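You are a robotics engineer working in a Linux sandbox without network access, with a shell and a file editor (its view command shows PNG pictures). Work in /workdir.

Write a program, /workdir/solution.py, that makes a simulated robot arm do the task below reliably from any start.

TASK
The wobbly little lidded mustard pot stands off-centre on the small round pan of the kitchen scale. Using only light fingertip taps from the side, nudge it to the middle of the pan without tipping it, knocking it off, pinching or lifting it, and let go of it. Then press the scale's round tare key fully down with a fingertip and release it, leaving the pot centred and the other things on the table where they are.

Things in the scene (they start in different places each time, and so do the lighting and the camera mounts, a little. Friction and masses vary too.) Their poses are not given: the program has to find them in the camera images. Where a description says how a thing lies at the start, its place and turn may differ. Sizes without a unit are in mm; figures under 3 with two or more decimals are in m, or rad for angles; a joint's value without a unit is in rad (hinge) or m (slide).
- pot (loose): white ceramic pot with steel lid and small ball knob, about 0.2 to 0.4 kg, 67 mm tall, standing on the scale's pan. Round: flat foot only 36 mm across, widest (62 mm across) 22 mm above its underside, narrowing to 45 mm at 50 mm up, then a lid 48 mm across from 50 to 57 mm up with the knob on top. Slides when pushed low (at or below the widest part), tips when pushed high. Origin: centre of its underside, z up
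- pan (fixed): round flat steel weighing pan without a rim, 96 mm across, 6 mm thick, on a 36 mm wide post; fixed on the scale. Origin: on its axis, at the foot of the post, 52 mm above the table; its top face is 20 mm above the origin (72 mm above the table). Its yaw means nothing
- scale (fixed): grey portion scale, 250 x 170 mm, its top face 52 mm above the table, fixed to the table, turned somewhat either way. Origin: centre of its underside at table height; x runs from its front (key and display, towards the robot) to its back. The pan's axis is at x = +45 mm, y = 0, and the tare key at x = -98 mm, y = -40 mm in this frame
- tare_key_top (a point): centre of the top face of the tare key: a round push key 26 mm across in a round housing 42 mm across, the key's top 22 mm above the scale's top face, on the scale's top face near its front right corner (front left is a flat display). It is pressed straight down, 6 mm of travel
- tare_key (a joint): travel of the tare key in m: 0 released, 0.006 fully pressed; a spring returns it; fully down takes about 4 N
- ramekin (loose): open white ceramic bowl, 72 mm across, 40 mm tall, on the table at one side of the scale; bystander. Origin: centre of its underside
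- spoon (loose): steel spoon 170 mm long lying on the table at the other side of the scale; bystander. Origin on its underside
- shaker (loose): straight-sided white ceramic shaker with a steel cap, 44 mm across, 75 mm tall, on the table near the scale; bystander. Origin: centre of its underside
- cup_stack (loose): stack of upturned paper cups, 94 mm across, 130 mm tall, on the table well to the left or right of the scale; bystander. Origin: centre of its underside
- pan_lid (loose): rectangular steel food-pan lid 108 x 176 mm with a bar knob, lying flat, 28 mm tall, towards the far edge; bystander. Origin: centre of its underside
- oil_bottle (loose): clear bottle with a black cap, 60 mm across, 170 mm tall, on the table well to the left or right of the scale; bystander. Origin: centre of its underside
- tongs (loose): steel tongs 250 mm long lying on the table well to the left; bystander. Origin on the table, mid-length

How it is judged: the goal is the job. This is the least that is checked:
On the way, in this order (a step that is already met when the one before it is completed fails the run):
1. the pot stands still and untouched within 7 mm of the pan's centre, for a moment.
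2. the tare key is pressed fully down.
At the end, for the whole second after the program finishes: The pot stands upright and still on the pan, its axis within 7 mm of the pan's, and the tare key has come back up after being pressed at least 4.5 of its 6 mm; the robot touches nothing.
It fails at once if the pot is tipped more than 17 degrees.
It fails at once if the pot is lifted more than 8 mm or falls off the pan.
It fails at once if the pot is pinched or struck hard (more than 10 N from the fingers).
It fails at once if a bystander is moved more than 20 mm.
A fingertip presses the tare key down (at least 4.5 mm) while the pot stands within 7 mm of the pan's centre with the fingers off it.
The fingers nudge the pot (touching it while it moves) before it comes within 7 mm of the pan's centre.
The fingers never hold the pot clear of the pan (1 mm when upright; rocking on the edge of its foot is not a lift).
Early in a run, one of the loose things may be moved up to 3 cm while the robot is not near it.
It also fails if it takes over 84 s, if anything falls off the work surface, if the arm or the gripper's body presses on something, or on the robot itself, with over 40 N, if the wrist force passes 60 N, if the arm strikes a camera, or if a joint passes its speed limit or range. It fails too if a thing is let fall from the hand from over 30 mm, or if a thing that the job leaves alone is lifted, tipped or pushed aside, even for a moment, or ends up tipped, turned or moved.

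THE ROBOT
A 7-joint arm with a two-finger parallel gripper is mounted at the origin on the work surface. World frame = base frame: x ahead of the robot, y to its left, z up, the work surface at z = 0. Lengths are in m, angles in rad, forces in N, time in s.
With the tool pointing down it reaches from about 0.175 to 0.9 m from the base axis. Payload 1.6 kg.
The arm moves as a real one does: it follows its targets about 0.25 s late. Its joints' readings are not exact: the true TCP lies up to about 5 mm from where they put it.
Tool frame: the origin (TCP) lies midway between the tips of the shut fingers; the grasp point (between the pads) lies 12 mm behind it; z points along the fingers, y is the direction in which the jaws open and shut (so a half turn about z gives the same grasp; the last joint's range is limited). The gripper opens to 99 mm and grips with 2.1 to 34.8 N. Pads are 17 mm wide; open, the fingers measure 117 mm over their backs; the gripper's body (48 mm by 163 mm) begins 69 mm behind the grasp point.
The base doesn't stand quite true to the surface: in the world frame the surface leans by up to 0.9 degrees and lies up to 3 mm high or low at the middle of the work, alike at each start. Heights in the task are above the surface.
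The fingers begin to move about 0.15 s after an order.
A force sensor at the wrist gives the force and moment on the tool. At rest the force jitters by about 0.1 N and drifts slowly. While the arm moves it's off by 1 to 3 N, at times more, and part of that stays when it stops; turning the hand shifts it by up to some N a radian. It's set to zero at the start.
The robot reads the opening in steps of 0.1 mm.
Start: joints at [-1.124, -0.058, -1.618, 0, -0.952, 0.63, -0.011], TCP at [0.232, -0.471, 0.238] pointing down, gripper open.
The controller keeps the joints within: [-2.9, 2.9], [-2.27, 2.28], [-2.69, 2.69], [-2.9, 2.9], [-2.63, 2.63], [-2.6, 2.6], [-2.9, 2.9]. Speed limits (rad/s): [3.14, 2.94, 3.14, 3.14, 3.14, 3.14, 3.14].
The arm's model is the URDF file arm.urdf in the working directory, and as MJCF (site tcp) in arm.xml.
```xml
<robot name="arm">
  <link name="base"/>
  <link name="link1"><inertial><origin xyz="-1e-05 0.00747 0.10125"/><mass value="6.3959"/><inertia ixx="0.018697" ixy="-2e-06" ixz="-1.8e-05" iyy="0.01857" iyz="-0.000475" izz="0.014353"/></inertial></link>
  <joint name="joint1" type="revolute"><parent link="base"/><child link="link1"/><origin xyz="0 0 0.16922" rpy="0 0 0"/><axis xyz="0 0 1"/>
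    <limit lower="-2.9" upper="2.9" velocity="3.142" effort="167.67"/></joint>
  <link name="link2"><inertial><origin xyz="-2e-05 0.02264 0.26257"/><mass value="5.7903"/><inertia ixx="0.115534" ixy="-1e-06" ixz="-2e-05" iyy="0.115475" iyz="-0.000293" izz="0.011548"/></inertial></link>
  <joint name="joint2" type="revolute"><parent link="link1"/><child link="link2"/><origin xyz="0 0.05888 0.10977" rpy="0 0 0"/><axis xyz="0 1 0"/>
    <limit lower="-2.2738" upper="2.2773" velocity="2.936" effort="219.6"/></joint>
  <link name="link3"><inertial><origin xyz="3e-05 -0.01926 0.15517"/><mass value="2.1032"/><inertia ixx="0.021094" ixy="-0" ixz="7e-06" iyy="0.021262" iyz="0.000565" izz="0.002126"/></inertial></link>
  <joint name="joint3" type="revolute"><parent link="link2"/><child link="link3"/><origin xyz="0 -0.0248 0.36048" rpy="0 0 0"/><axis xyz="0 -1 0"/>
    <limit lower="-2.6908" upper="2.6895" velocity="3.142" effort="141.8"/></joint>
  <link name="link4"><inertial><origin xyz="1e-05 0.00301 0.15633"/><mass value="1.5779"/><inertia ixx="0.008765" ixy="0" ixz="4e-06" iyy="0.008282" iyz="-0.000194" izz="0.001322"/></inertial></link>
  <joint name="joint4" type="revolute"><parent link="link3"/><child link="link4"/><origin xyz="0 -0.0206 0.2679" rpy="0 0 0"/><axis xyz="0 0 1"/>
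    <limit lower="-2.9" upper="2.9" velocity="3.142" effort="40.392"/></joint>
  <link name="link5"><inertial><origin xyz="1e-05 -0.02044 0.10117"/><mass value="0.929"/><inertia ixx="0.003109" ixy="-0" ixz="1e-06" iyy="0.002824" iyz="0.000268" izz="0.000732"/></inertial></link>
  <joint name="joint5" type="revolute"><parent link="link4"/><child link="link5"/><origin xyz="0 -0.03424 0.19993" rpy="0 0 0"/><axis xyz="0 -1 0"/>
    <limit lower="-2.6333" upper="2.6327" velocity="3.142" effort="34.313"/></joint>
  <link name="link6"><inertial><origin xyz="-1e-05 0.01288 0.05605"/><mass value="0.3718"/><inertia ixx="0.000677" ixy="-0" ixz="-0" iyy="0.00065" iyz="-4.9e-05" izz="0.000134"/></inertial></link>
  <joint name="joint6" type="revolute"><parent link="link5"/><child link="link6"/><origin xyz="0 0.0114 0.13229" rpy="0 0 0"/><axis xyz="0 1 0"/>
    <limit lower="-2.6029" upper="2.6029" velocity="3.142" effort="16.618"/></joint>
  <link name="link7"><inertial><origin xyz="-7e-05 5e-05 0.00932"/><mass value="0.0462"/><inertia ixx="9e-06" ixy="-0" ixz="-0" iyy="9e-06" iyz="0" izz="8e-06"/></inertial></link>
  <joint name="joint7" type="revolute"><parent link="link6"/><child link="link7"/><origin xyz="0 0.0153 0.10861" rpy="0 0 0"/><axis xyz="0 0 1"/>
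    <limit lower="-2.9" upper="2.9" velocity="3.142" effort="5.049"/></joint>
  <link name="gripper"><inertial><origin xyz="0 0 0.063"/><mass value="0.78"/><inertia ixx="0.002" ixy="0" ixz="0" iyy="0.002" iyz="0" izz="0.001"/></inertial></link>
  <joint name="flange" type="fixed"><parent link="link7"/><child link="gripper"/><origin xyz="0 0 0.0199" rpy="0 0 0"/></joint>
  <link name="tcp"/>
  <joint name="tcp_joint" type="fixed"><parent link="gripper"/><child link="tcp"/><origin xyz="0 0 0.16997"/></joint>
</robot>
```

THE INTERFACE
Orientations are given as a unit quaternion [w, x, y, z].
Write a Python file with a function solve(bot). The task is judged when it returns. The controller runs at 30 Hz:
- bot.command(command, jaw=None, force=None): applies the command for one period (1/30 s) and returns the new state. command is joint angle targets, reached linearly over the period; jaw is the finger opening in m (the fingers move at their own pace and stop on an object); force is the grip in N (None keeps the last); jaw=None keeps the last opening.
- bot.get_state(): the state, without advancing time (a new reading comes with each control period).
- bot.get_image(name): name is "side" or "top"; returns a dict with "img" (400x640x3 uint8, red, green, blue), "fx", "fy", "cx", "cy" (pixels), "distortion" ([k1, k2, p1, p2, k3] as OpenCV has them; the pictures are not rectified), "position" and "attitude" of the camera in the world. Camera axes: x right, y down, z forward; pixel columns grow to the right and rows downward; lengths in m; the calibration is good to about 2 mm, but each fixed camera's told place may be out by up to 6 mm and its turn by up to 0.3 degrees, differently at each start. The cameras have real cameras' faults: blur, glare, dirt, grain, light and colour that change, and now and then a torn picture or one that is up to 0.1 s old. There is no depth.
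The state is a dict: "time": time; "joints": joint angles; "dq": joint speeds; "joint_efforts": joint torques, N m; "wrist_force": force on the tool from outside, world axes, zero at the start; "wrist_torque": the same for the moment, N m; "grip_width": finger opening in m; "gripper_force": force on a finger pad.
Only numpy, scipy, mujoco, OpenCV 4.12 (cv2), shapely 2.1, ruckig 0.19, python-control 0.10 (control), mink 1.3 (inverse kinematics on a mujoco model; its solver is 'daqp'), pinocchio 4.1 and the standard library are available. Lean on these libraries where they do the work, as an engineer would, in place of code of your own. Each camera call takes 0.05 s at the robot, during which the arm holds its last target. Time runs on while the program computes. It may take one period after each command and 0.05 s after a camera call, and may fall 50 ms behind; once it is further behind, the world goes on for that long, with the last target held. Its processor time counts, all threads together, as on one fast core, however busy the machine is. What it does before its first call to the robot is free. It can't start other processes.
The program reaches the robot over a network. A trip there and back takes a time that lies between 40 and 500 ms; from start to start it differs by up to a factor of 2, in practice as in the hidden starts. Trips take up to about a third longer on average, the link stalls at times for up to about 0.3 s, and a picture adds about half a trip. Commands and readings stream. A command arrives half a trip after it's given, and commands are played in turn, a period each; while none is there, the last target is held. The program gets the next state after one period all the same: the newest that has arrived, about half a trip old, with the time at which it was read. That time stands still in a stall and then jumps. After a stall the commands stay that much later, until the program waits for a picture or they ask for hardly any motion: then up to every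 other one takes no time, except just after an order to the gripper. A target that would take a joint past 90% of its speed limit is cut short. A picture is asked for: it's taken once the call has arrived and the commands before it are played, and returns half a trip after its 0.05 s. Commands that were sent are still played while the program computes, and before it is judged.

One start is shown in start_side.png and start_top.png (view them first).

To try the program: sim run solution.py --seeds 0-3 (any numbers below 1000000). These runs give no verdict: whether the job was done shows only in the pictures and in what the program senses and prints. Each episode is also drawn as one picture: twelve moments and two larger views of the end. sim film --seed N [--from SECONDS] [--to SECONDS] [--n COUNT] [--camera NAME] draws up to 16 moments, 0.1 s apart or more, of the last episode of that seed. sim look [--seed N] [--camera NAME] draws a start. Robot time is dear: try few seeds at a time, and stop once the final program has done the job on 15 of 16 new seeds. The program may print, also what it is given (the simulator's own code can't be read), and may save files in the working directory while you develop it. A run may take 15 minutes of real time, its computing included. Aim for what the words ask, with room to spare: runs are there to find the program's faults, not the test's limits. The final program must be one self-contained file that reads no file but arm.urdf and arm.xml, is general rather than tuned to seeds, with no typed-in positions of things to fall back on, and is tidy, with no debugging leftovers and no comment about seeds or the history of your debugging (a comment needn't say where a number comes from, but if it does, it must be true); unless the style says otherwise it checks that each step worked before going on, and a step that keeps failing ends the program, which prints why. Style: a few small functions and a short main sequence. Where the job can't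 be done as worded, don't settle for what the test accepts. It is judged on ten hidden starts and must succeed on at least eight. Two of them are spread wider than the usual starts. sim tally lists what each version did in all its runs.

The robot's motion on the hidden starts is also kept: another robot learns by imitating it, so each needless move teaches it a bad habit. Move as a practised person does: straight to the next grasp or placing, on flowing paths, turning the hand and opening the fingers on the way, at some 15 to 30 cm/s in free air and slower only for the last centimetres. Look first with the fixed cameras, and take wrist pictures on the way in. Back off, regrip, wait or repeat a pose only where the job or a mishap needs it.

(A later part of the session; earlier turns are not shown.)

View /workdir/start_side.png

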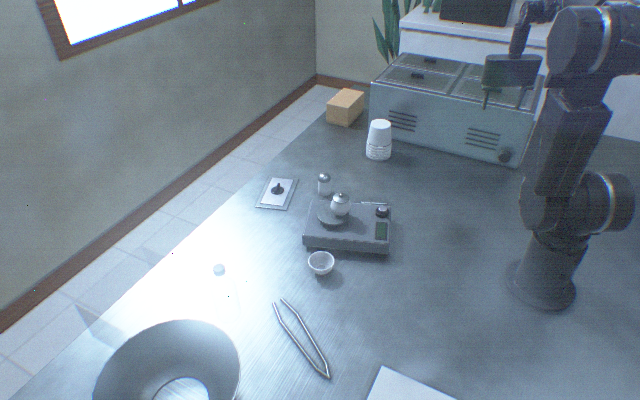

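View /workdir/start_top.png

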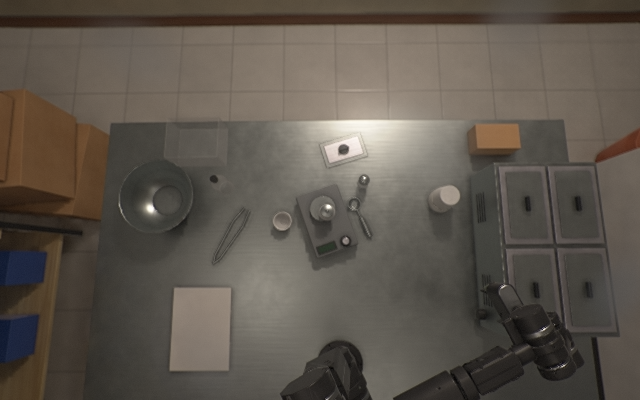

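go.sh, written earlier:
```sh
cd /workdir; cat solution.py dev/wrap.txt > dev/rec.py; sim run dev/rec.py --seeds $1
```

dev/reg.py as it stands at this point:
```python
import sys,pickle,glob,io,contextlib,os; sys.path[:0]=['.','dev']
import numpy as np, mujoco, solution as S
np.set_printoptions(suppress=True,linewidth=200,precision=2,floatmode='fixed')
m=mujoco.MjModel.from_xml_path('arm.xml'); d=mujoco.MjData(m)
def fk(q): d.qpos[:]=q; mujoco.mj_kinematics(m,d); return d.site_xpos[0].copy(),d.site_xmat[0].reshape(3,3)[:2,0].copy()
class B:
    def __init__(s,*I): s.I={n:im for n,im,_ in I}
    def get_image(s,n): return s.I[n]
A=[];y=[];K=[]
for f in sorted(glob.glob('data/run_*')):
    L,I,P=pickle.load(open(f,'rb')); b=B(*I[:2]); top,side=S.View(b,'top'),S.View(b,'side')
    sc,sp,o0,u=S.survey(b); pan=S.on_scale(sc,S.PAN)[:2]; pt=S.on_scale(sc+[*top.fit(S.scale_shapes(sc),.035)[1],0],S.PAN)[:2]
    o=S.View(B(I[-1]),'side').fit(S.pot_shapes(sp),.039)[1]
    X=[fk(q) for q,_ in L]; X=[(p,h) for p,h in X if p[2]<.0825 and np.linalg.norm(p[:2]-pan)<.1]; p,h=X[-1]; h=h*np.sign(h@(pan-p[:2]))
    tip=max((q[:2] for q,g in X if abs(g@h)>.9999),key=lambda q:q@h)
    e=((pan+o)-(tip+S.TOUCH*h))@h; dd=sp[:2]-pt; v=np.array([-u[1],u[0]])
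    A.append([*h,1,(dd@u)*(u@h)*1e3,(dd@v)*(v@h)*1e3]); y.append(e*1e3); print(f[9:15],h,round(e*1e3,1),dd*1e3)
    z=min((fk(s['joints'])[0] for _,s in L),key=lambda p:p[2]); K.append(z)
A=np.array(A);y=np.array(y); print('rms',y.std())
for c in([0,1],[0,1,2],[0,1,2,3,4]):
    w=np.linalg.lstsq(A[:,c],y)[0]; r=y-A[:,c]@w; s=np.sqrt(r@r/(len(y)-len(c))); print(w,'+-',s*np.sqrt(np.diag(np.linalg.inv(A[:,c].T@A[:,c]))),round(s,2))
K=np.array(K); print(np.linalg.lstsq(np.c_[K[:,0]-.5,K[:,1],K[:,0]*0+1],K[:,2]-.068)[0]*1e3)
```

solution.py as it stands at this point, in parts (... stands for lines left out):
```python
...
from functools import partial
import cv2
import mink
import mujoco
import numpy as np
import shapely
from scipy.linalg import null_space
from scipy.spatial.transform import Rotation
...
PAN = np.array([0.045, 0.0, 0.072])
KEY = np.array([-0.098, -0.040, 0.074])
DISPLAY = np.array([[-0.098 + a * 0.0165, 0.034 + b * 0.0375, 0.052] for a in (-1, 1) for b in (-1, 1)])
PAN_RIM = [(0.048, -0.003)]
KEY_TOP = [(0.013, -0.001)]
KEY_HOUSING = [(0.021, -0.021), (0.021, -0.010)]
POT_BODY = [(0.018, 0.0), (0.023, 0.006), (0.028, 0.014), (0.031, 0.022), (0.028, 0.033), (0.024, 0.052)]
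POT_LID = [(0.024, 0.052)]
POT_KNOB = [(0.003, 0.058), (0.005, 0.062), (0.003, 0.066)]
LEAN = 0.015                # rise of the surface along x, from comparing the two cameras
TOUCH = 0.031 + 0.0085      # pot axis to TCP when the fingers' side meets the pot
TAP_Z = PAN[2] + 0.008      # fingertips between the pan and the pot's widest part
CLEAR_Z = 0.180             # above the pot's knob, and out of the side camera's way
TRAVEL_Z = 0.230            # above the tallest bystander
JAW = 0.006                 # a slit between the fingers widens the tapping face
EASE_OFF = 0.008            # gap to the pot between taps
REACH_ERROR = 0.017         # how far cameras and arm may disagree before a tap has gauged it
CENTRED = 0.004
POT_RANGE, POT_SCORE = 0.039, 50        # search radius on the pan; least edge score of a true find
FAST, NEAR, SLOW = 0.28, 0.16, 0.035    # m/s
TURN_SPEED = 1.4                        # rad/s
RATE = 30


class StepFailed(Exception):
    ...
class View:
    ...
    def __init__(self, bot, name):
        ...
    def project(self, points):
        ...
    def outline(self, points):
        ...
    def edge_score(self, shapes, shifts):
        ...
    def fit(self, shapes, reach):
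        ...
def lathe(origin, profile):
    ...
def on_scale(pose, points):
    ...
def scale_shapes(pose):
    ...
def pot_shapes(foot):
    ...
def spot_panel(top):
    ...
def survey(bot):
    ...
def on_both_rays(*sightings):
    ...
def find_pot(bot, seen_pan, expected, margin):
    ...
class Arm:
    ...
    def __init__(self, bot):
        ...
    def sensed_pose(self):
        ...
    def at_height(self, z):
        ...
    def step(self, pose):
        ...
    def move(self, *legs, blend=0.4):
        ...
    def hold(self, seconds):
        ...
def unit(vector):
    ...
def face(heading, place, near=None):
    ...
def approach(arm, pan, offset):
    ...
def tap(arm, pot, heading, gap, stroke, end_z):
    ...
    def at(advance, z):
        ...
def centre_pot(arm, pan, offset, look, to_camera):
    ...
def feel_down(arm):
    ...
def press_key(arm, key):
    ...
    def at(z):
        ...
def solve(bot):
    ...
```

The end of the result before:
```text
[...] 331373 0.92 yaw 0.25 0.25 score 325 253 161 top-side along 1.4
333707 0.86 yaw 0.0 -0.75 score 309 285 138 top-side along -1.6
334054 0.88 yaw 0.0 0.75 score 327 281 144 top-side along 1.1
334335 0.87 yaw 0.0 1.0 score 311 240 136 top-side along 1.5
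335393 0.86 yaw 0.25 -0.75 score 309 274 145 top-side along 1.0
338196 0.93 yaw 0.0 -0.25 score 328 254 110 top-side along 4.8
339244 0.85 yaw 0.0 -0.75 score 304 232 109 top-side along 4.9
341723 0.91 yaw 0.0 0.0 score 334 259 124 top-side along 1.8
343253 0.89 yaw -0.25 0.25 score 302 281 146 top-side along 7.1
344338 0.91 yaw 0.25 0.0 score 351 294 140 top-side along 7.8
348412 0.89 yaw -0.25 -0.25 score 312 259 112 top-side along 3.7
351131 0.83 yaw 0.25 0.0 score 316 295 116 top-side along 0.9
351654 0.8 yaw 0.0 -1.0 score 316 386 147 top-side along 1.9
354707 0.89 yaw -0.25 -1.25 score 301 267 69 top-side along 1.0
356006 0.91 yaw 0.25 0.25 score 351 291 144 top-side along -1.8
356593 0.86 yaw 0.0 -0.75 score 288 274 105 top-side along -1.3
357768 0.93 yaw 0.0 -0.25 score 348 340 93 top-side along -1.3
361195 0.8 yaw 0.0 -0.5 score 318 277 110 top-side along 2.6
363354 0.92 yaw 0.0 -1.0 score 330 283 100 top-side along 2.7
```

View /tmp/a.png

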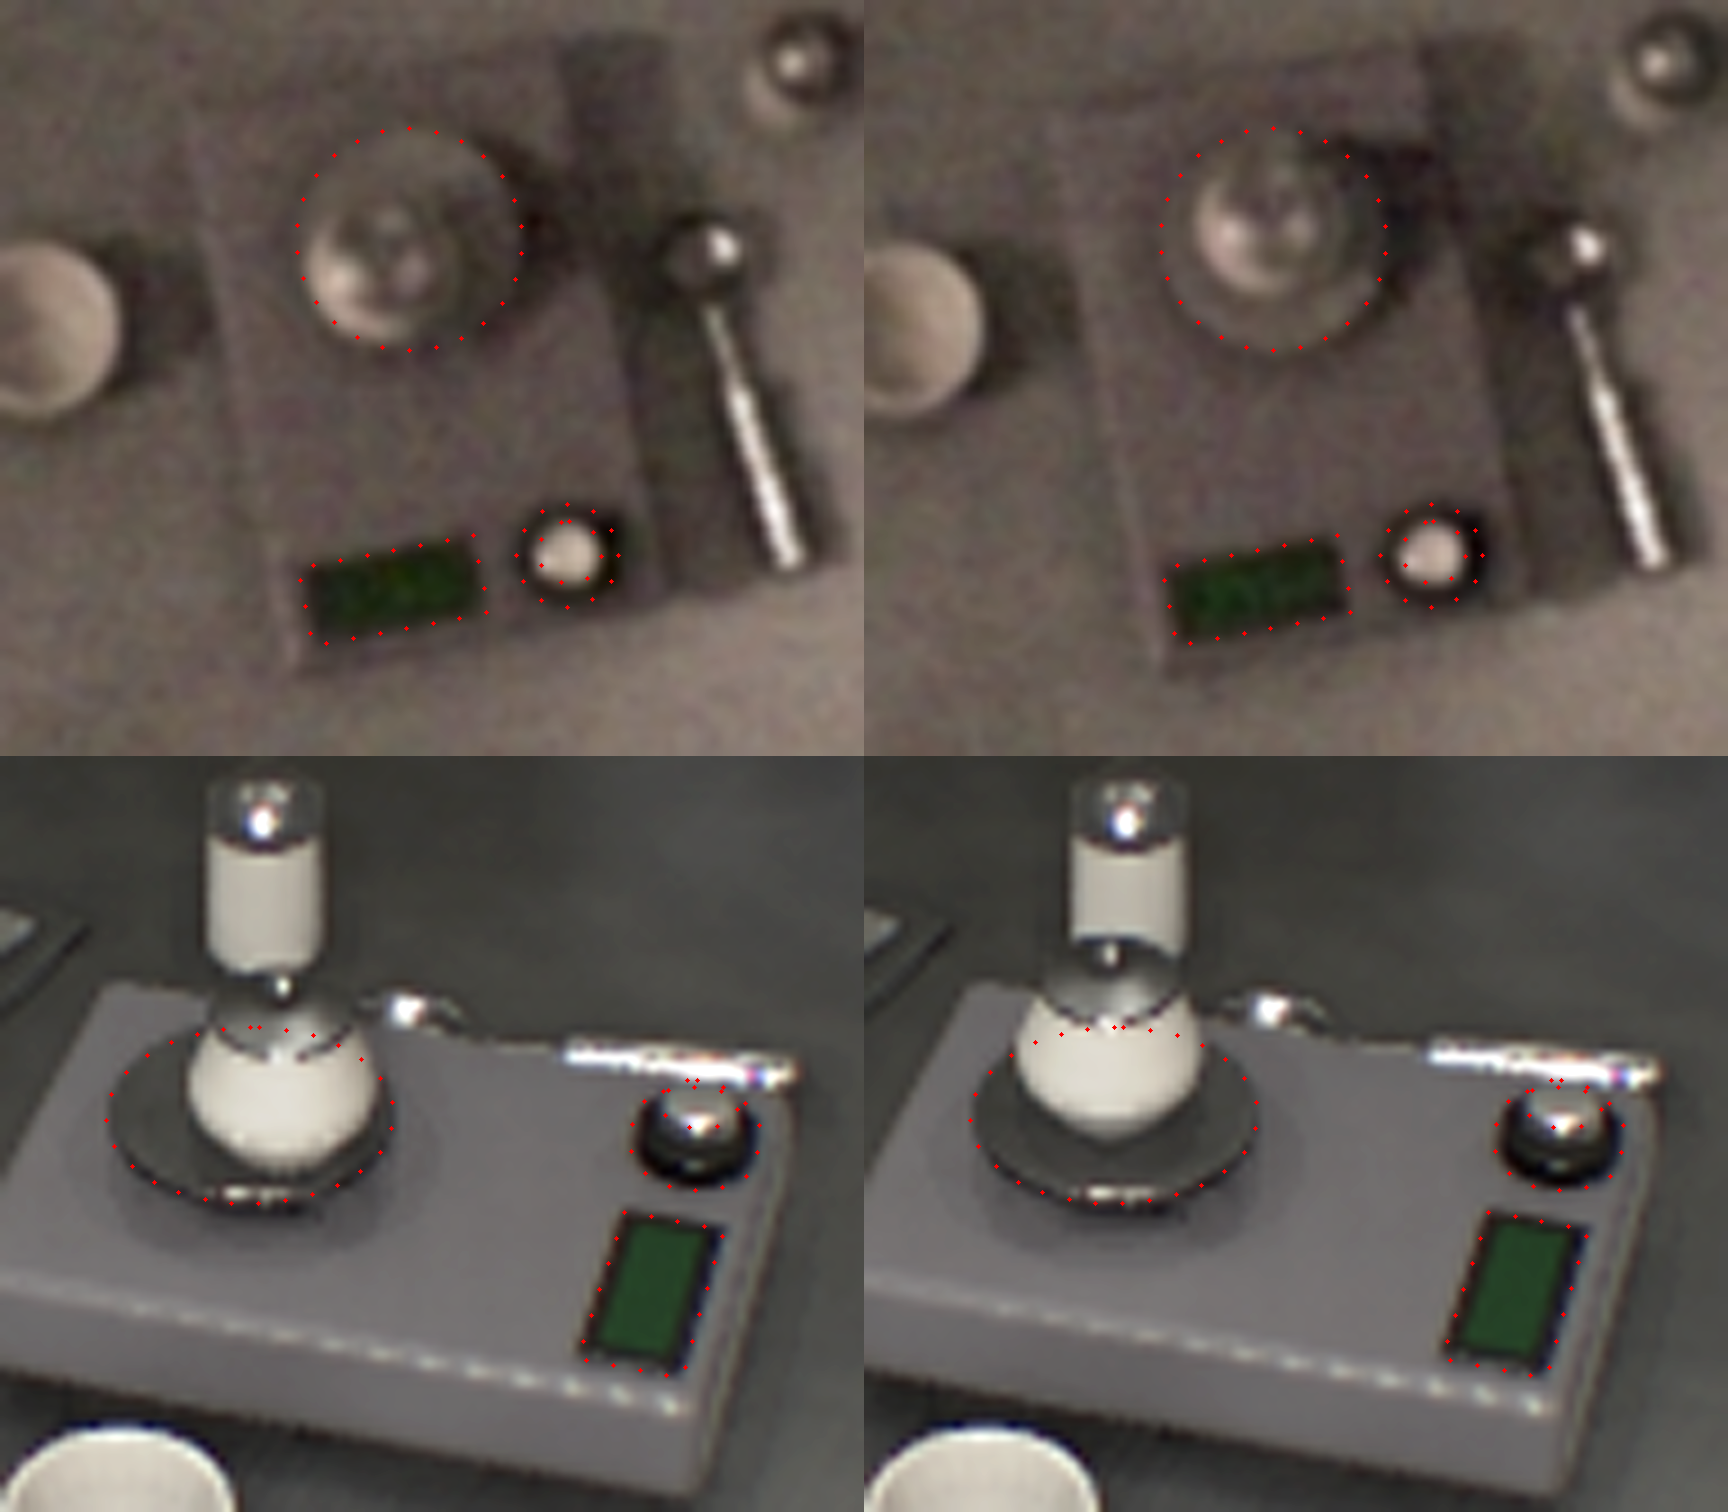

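```bash
cd /workdir; sed -i 's/POT_RANGE, POT_SCORE = 0.039, 50/POT_RANGE, POT_SCORE = 0.039, 35/' solution.py; bash dev/go.sh 208-213 | grep -v -e drawn -e printed; python dev/an.py 6; sim run solution.py --seeds 214-215
```

View /tmp/a.png

View /tmp/b.png

```text
seed 208: ran (21.17 s, 0.25 s of it while the program computed)
  peaks (forces smoothed over 0.04 s; joint_speed as a share of its limit): {'wrist_N': 10.35, 'joint_speed': 0.24}
    [8.2] Tap: the pot moved 12.8 mm and is 7.9 mm off centre.
    [11.6] Tap: the pot moved 8.3 mm and is 1.3 mm off centre.
    [15.7] Done: pot centred, tare key pressed and released.
    key bottom 63.4 travel from 0.7N 6.9 pictures 5
    log 362566
seed 209: ran (20.58 s, 0.21 s of it while the program computed)
  peaks (forces smoothed over 0.04 s; joint_speed as a share of its limit): {'wrist_N': 11.16, 'joint_speed': 0.26}
    [7.9] Tap: the pot moved 7.0 mm and is 11.9 mm off centre.
    [10.7] Tap: the pot moved 12.0 mm and is 0.3 mm off centre.
    [15.0] Done: pot centred, tare key pressed and released.
    key bottom 63.0 travel from 0.7N 6.4 pictures 5
    log 325456
seed 210: ran (20.16 s, 0.17 s of it while the program computed)
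  peaks (forces smoothed over 0.04 s; joint_speed as a share of its limit): {'wrist_N': 11.47, 'joint_speed': 0.25}
    [7.8] Tap: the pot moved 4.7 mm and is 20.8 mm off centre.
    [10.7] Tap: the pot moved 19.3 mm and is 1.5 mm off centre.
    [14.8] Done: pot centred, tare key pressed and released.
    key bottom 63.1 travel from 0.7N 6.6 pictures 5
    log 361255
seed 211: ran (19.59 s, 0.2 s of it while the program computed)
  peaks (forces smoothed over 0.04 s; joint_speed as a share of its limit): {'wrist_N': 10.62, 'joint_speed': 0.24}
    [7.7] Tap: the pot moved 10.7 mm and is 7.9 mm off centre.
    [10.8] Tap: the pot moved 7.4 mm and is 0.6 mm off centre.
    [14.9] Done: pot centred, tare key pressed and released.
    key bottom 64.5 travel from 0.7N 6.5 pictures 5
    log 343303
seed 212: ran (20.23 s, 0.17 s of it while the program computed)
  peaks (forces smoothed over 0.04 s; joint_speed as a share of its limit): {'wrist_N': 10.89, 'joint_speed': 0.23}
    [7.8] Tap: the pot moved 7.5 mm and is 11.8 mm off centre.
    [11.1] Tap: the pot moved 10.4 mm and is 2.3 mm off centre.
    [15.2] Done: pot centred, tare key pressed and released.
    key bottom 64.6 travel from 0.7N 6.6 pictures 5
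    log 356346
seed 213: ran (20.1 s, 0.18 s of it while the program computed)
  peaks (forces smoothed over 0.04 s; joint_speed as a share of its limit): {'wrist_N': 12.7, 'joint_speed': 0.28}
    [7.6] Tap: the pot moved 4.7 mm and is 16.0 mm off centre.
    [11.0] Tap: the pot moved 15.5 mm and is 0.8 mm off centre.
    [14.8] Done: pot centred, tare key pressed and released.
    key bottom 62.3 travel from 0.7N 6.4 pictures 5
    log 360990
6 run
seed 214: ran (14.08 s, 0.18 s of it while the program computed)
  peaks (forces smoothed over 0.04 s; joint_speed as a share of its limit): {'wrist_N': 10.78, 'joint_speed': 0.2}
  printed:
    Tap: the pot moved 13.0 mm and is 12.2 mm off centre.
    Tap: the pot moved 12.0 mm and is 0.9 mm off centre.
    Done: pot centred, tare key pressed and released.
seed 215: ran (16.44 s, 0.09 s of it while the program computed)
  peaks (forces smoothed over 0.04 s; joint_speed as a share of its limit): {'wrist_N': 10.88, 'joint_speed': 0.18}
  printed:
    Tap: the pot moved 3.6 mm and is 20.6 mm off centre.
    Tap: the pot moved 19.5 mm and is 1.8 mm off centre.
    Done: pot centred, tare key pressed and released.
seed 214 drawn, picture: /workdir/pics/film_51_214.png
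seed 215 drawn, picture: /workdir/pics/film_51_215.png
2 run
```

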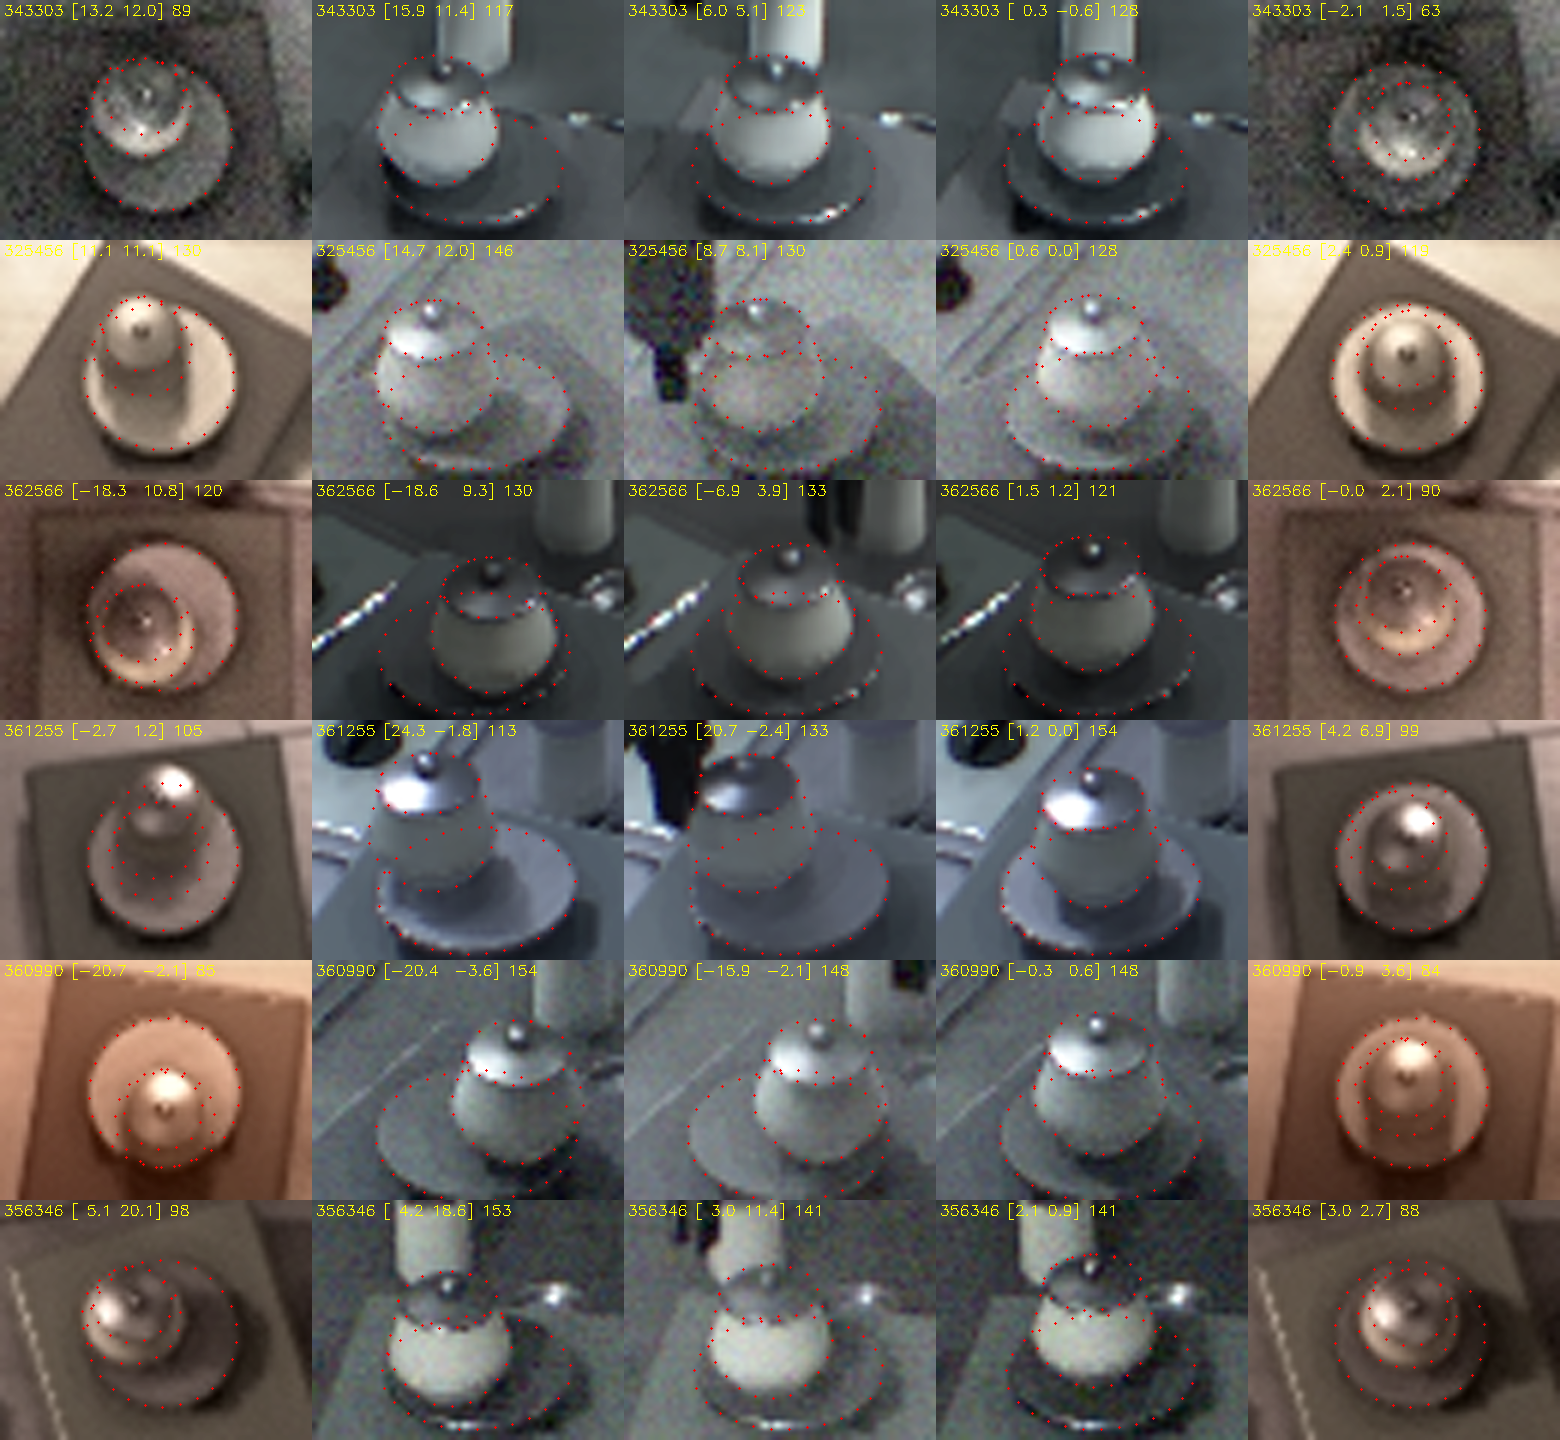

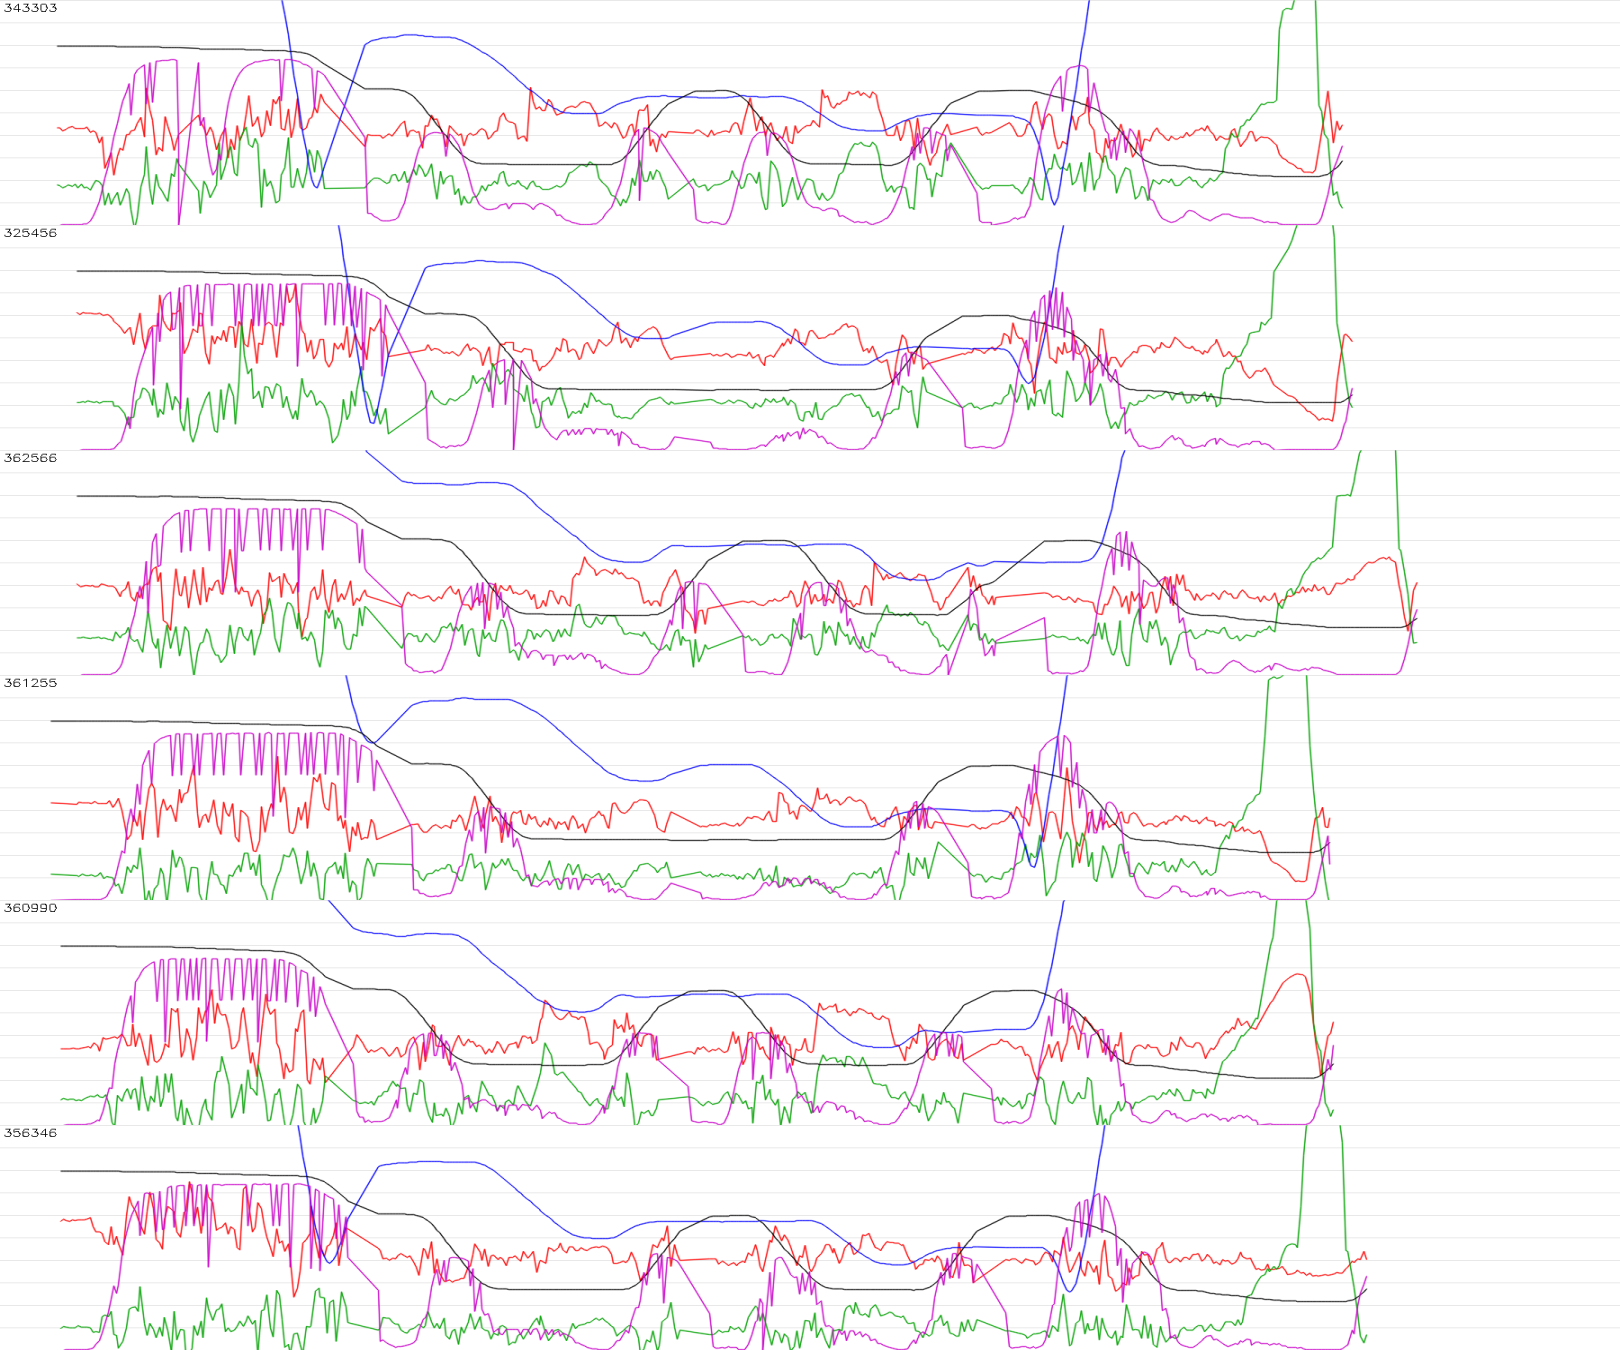

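```bash
cd /workdir; cat > dev/fin.py <<'E'
import sys,pickle,glob,os; sys.path[:0]=['.']
import numpy as np, cv2, solution as S
class B:
    def __init__(s,*I): s.I={n:im for n,im,_ in I}
    def get_image(s,n): return s.I[n]
T=[];D=[]
for f in sorted(glob.glob('data/run_*'),key=os.path.getmtime)[-14:]:
    L,I,P=pickle.load(open(f,'rb')); b=B(*I[:2]); sc=S.survey(b)[0]; v=S.View(B(I[-2]),'top'); pan=S.on_scale(sc+[*v.fit(S.scale_shapes(sc),.035)[1],0],S.PAN)
    u,w=v.project(pan)[0].astype(int); im=cv2.normalize(cv2.resize(v.shot['img'][w-15:w+15,u-15:u+15,::-1],None,fx=12,fy=12,interpolation=cv2.INTER_CUBIC),None,0,255,cv2.NORM_MINMAX)
    for pts in(S.lathe(pan,[(.007,.062)]),S.lathe(pan,S.PAN_RIM)):
        for q in v.project(pts)[::2]: cv2.circle(im,tuple(((q-[u-15,w-15]+.5)*12).astype(int)),1,(0,0,255),-1)
    cv2.putText(im,f[9:15],(3,15),0,.5,(0,255,255)); T.append(im)
    g=lambda x:(lambda a:np.clip((a-cv2.GaussianBlur(a,(0,0),8))*3+128,0,255))(cv2.GaussianBlur(x[1]['img'].mean(2),(0,0),.7))[115:265,160:520]
    D.append(np.dstack([g(I[-2]),g(I[-2]),g(I[0])]).astype('u1'))
T.append(T[0]*0);D.append(D[0]*0)
cv2.imwrite('/tmp/a.png',np.vstack([np.hstack(X[i:i+5]) for X in(T,D) for i in(0,5,10)]))
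E
python dev/fin.py; sim tally; grep -n -i -E "seed|debug" solution.py; awk 'length>120' solution.py
```

View /tmp/a.png

View /workdir/pics/film_51_215.png

```text
version 1, dev/cap.py: 4 runs, on seeds 0-3; peak wrist force 0 N, highest fall 0 mm, largest shift of a thing to be left alone 0 mm
version 2, dev/cap.py: 12 runs, on seeds 4-15; peak wrist force 0 N, highest fall 0 mm, largest shift of a thing to be left alone 0 mm
version 3, dev/probe.py: 1 runs, on seeds 3; peak wrist force 17 N, highest fall 0 mm, largest shift of a thing to be left alone 0 mm
version 4, dev/rec.py: 4 runs, on seeds 0-3; peak wrist force 9 N, highest fall 0 mm, largest shift of a thing to be left alone 0 mm
version 5, dev/rec.py: 6 runs, on seeds 4-9; peak wrist force 12 N, highest fall 0 mm, largest shift of a thing to be left alone 0 mm
version 6, dev/rec.py: 8 runs, on seeds 100-107; peak wrist force 52 N, highest fall 0 mm, largest shift of a thing to be left alone 0 mm
version 7, dev/rec.py: 8 runs, on seeds 200-207; peak wrist force 13 N, highest fall 0 mm, largest shift of a thing to be left alone 0 mm
version 8, dev/rec.py: 6 runs, on seeds 208-213; peak wrist force 13 N, highest fall 0 mm, largest shift of a thing to be left alone 0 mm
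version 9, solution.py as it stands: 2 runs, on seeds 214-215; peak wrist force 11 N, highest fall 0 mm, largest shift of a thing to be left alone 0 mm
```

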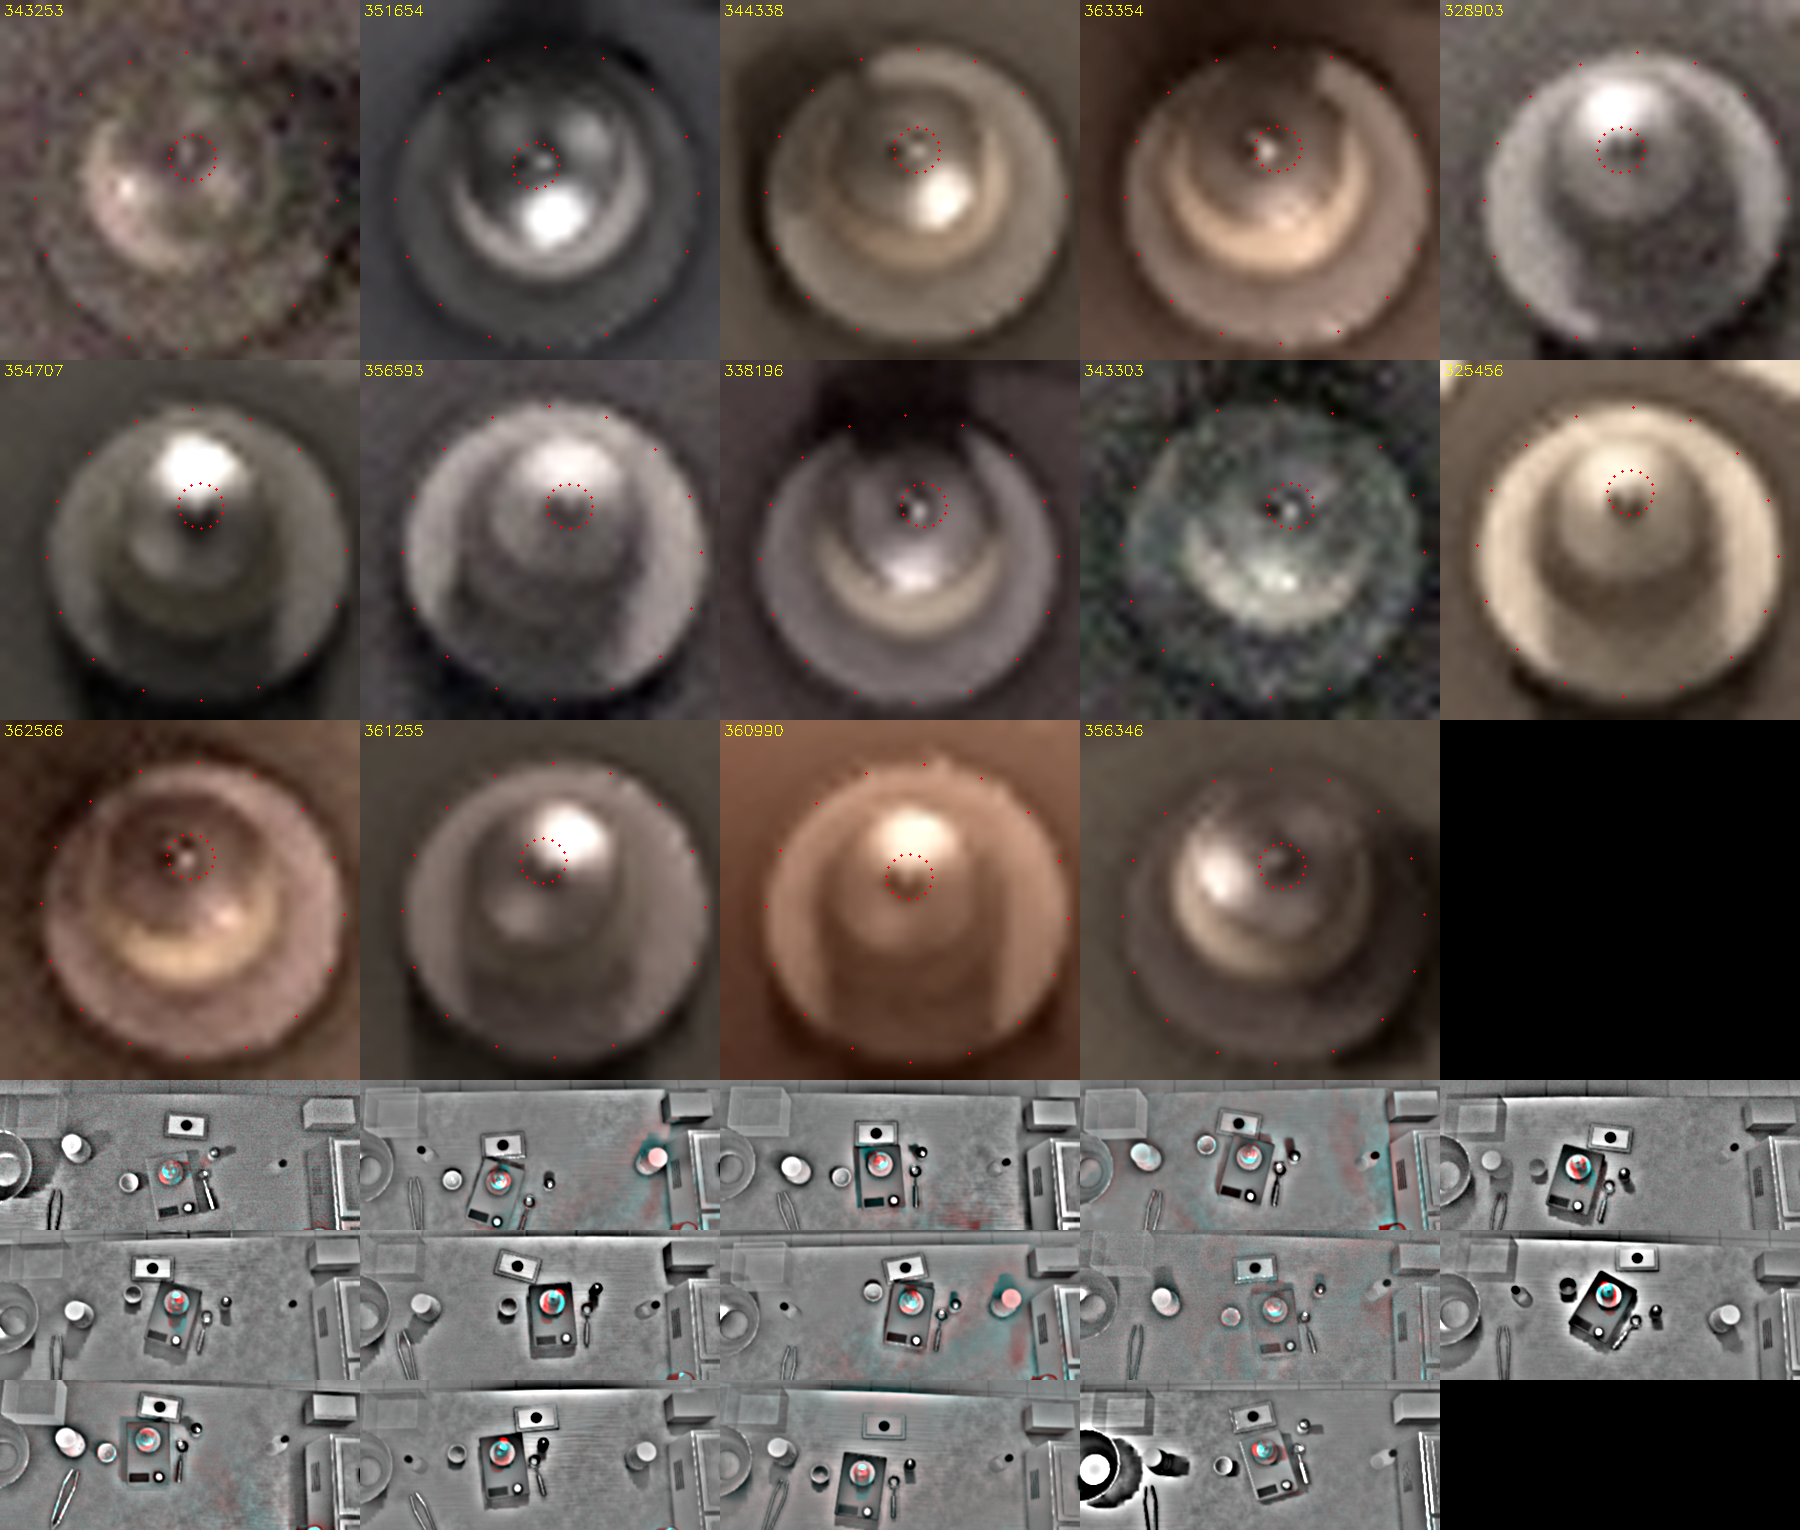

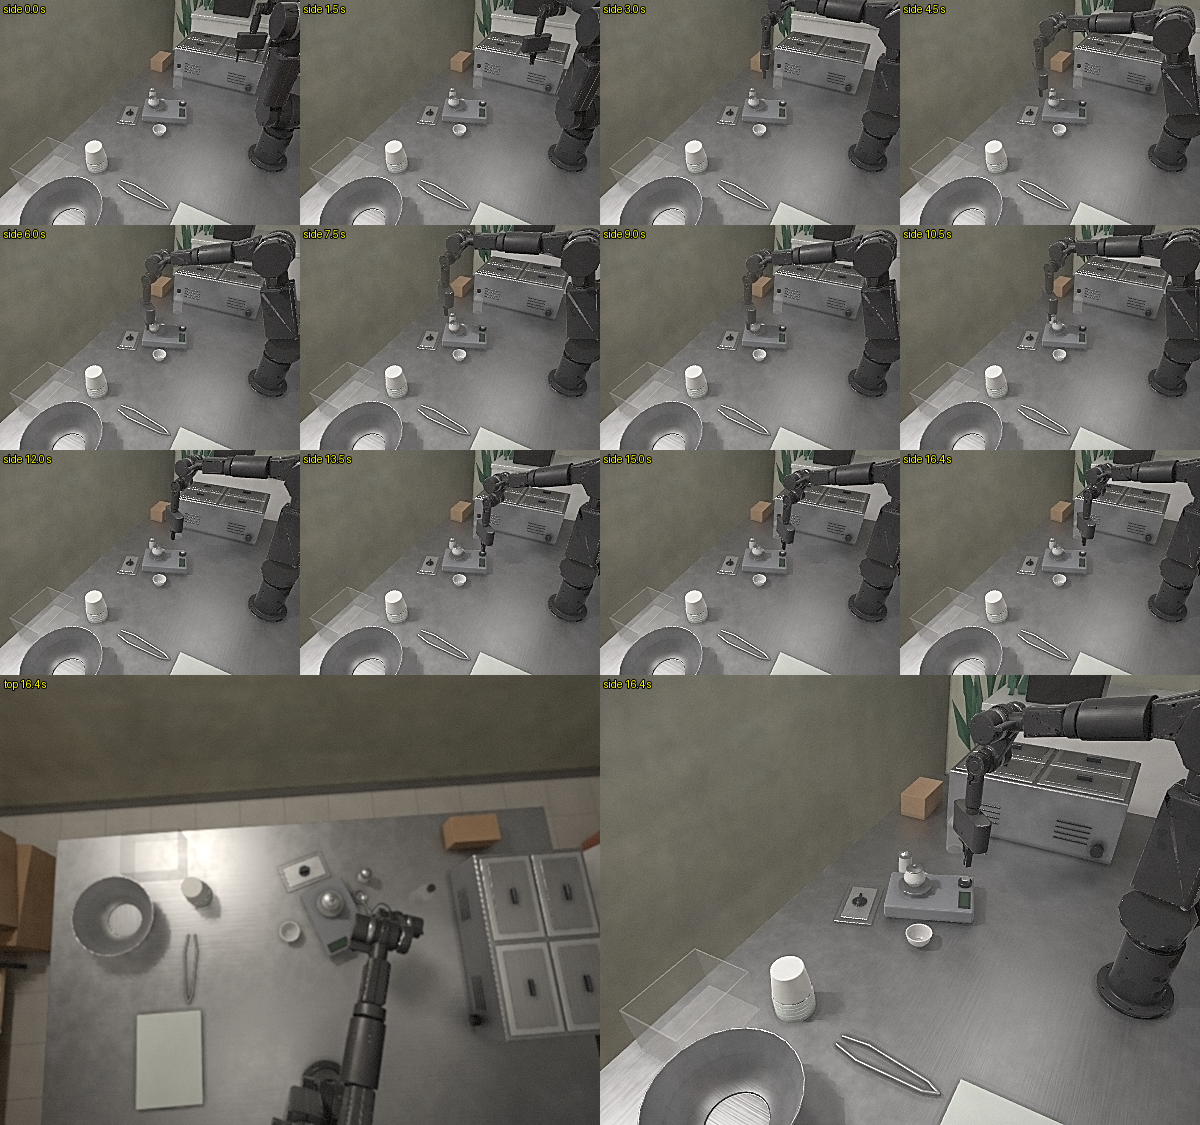

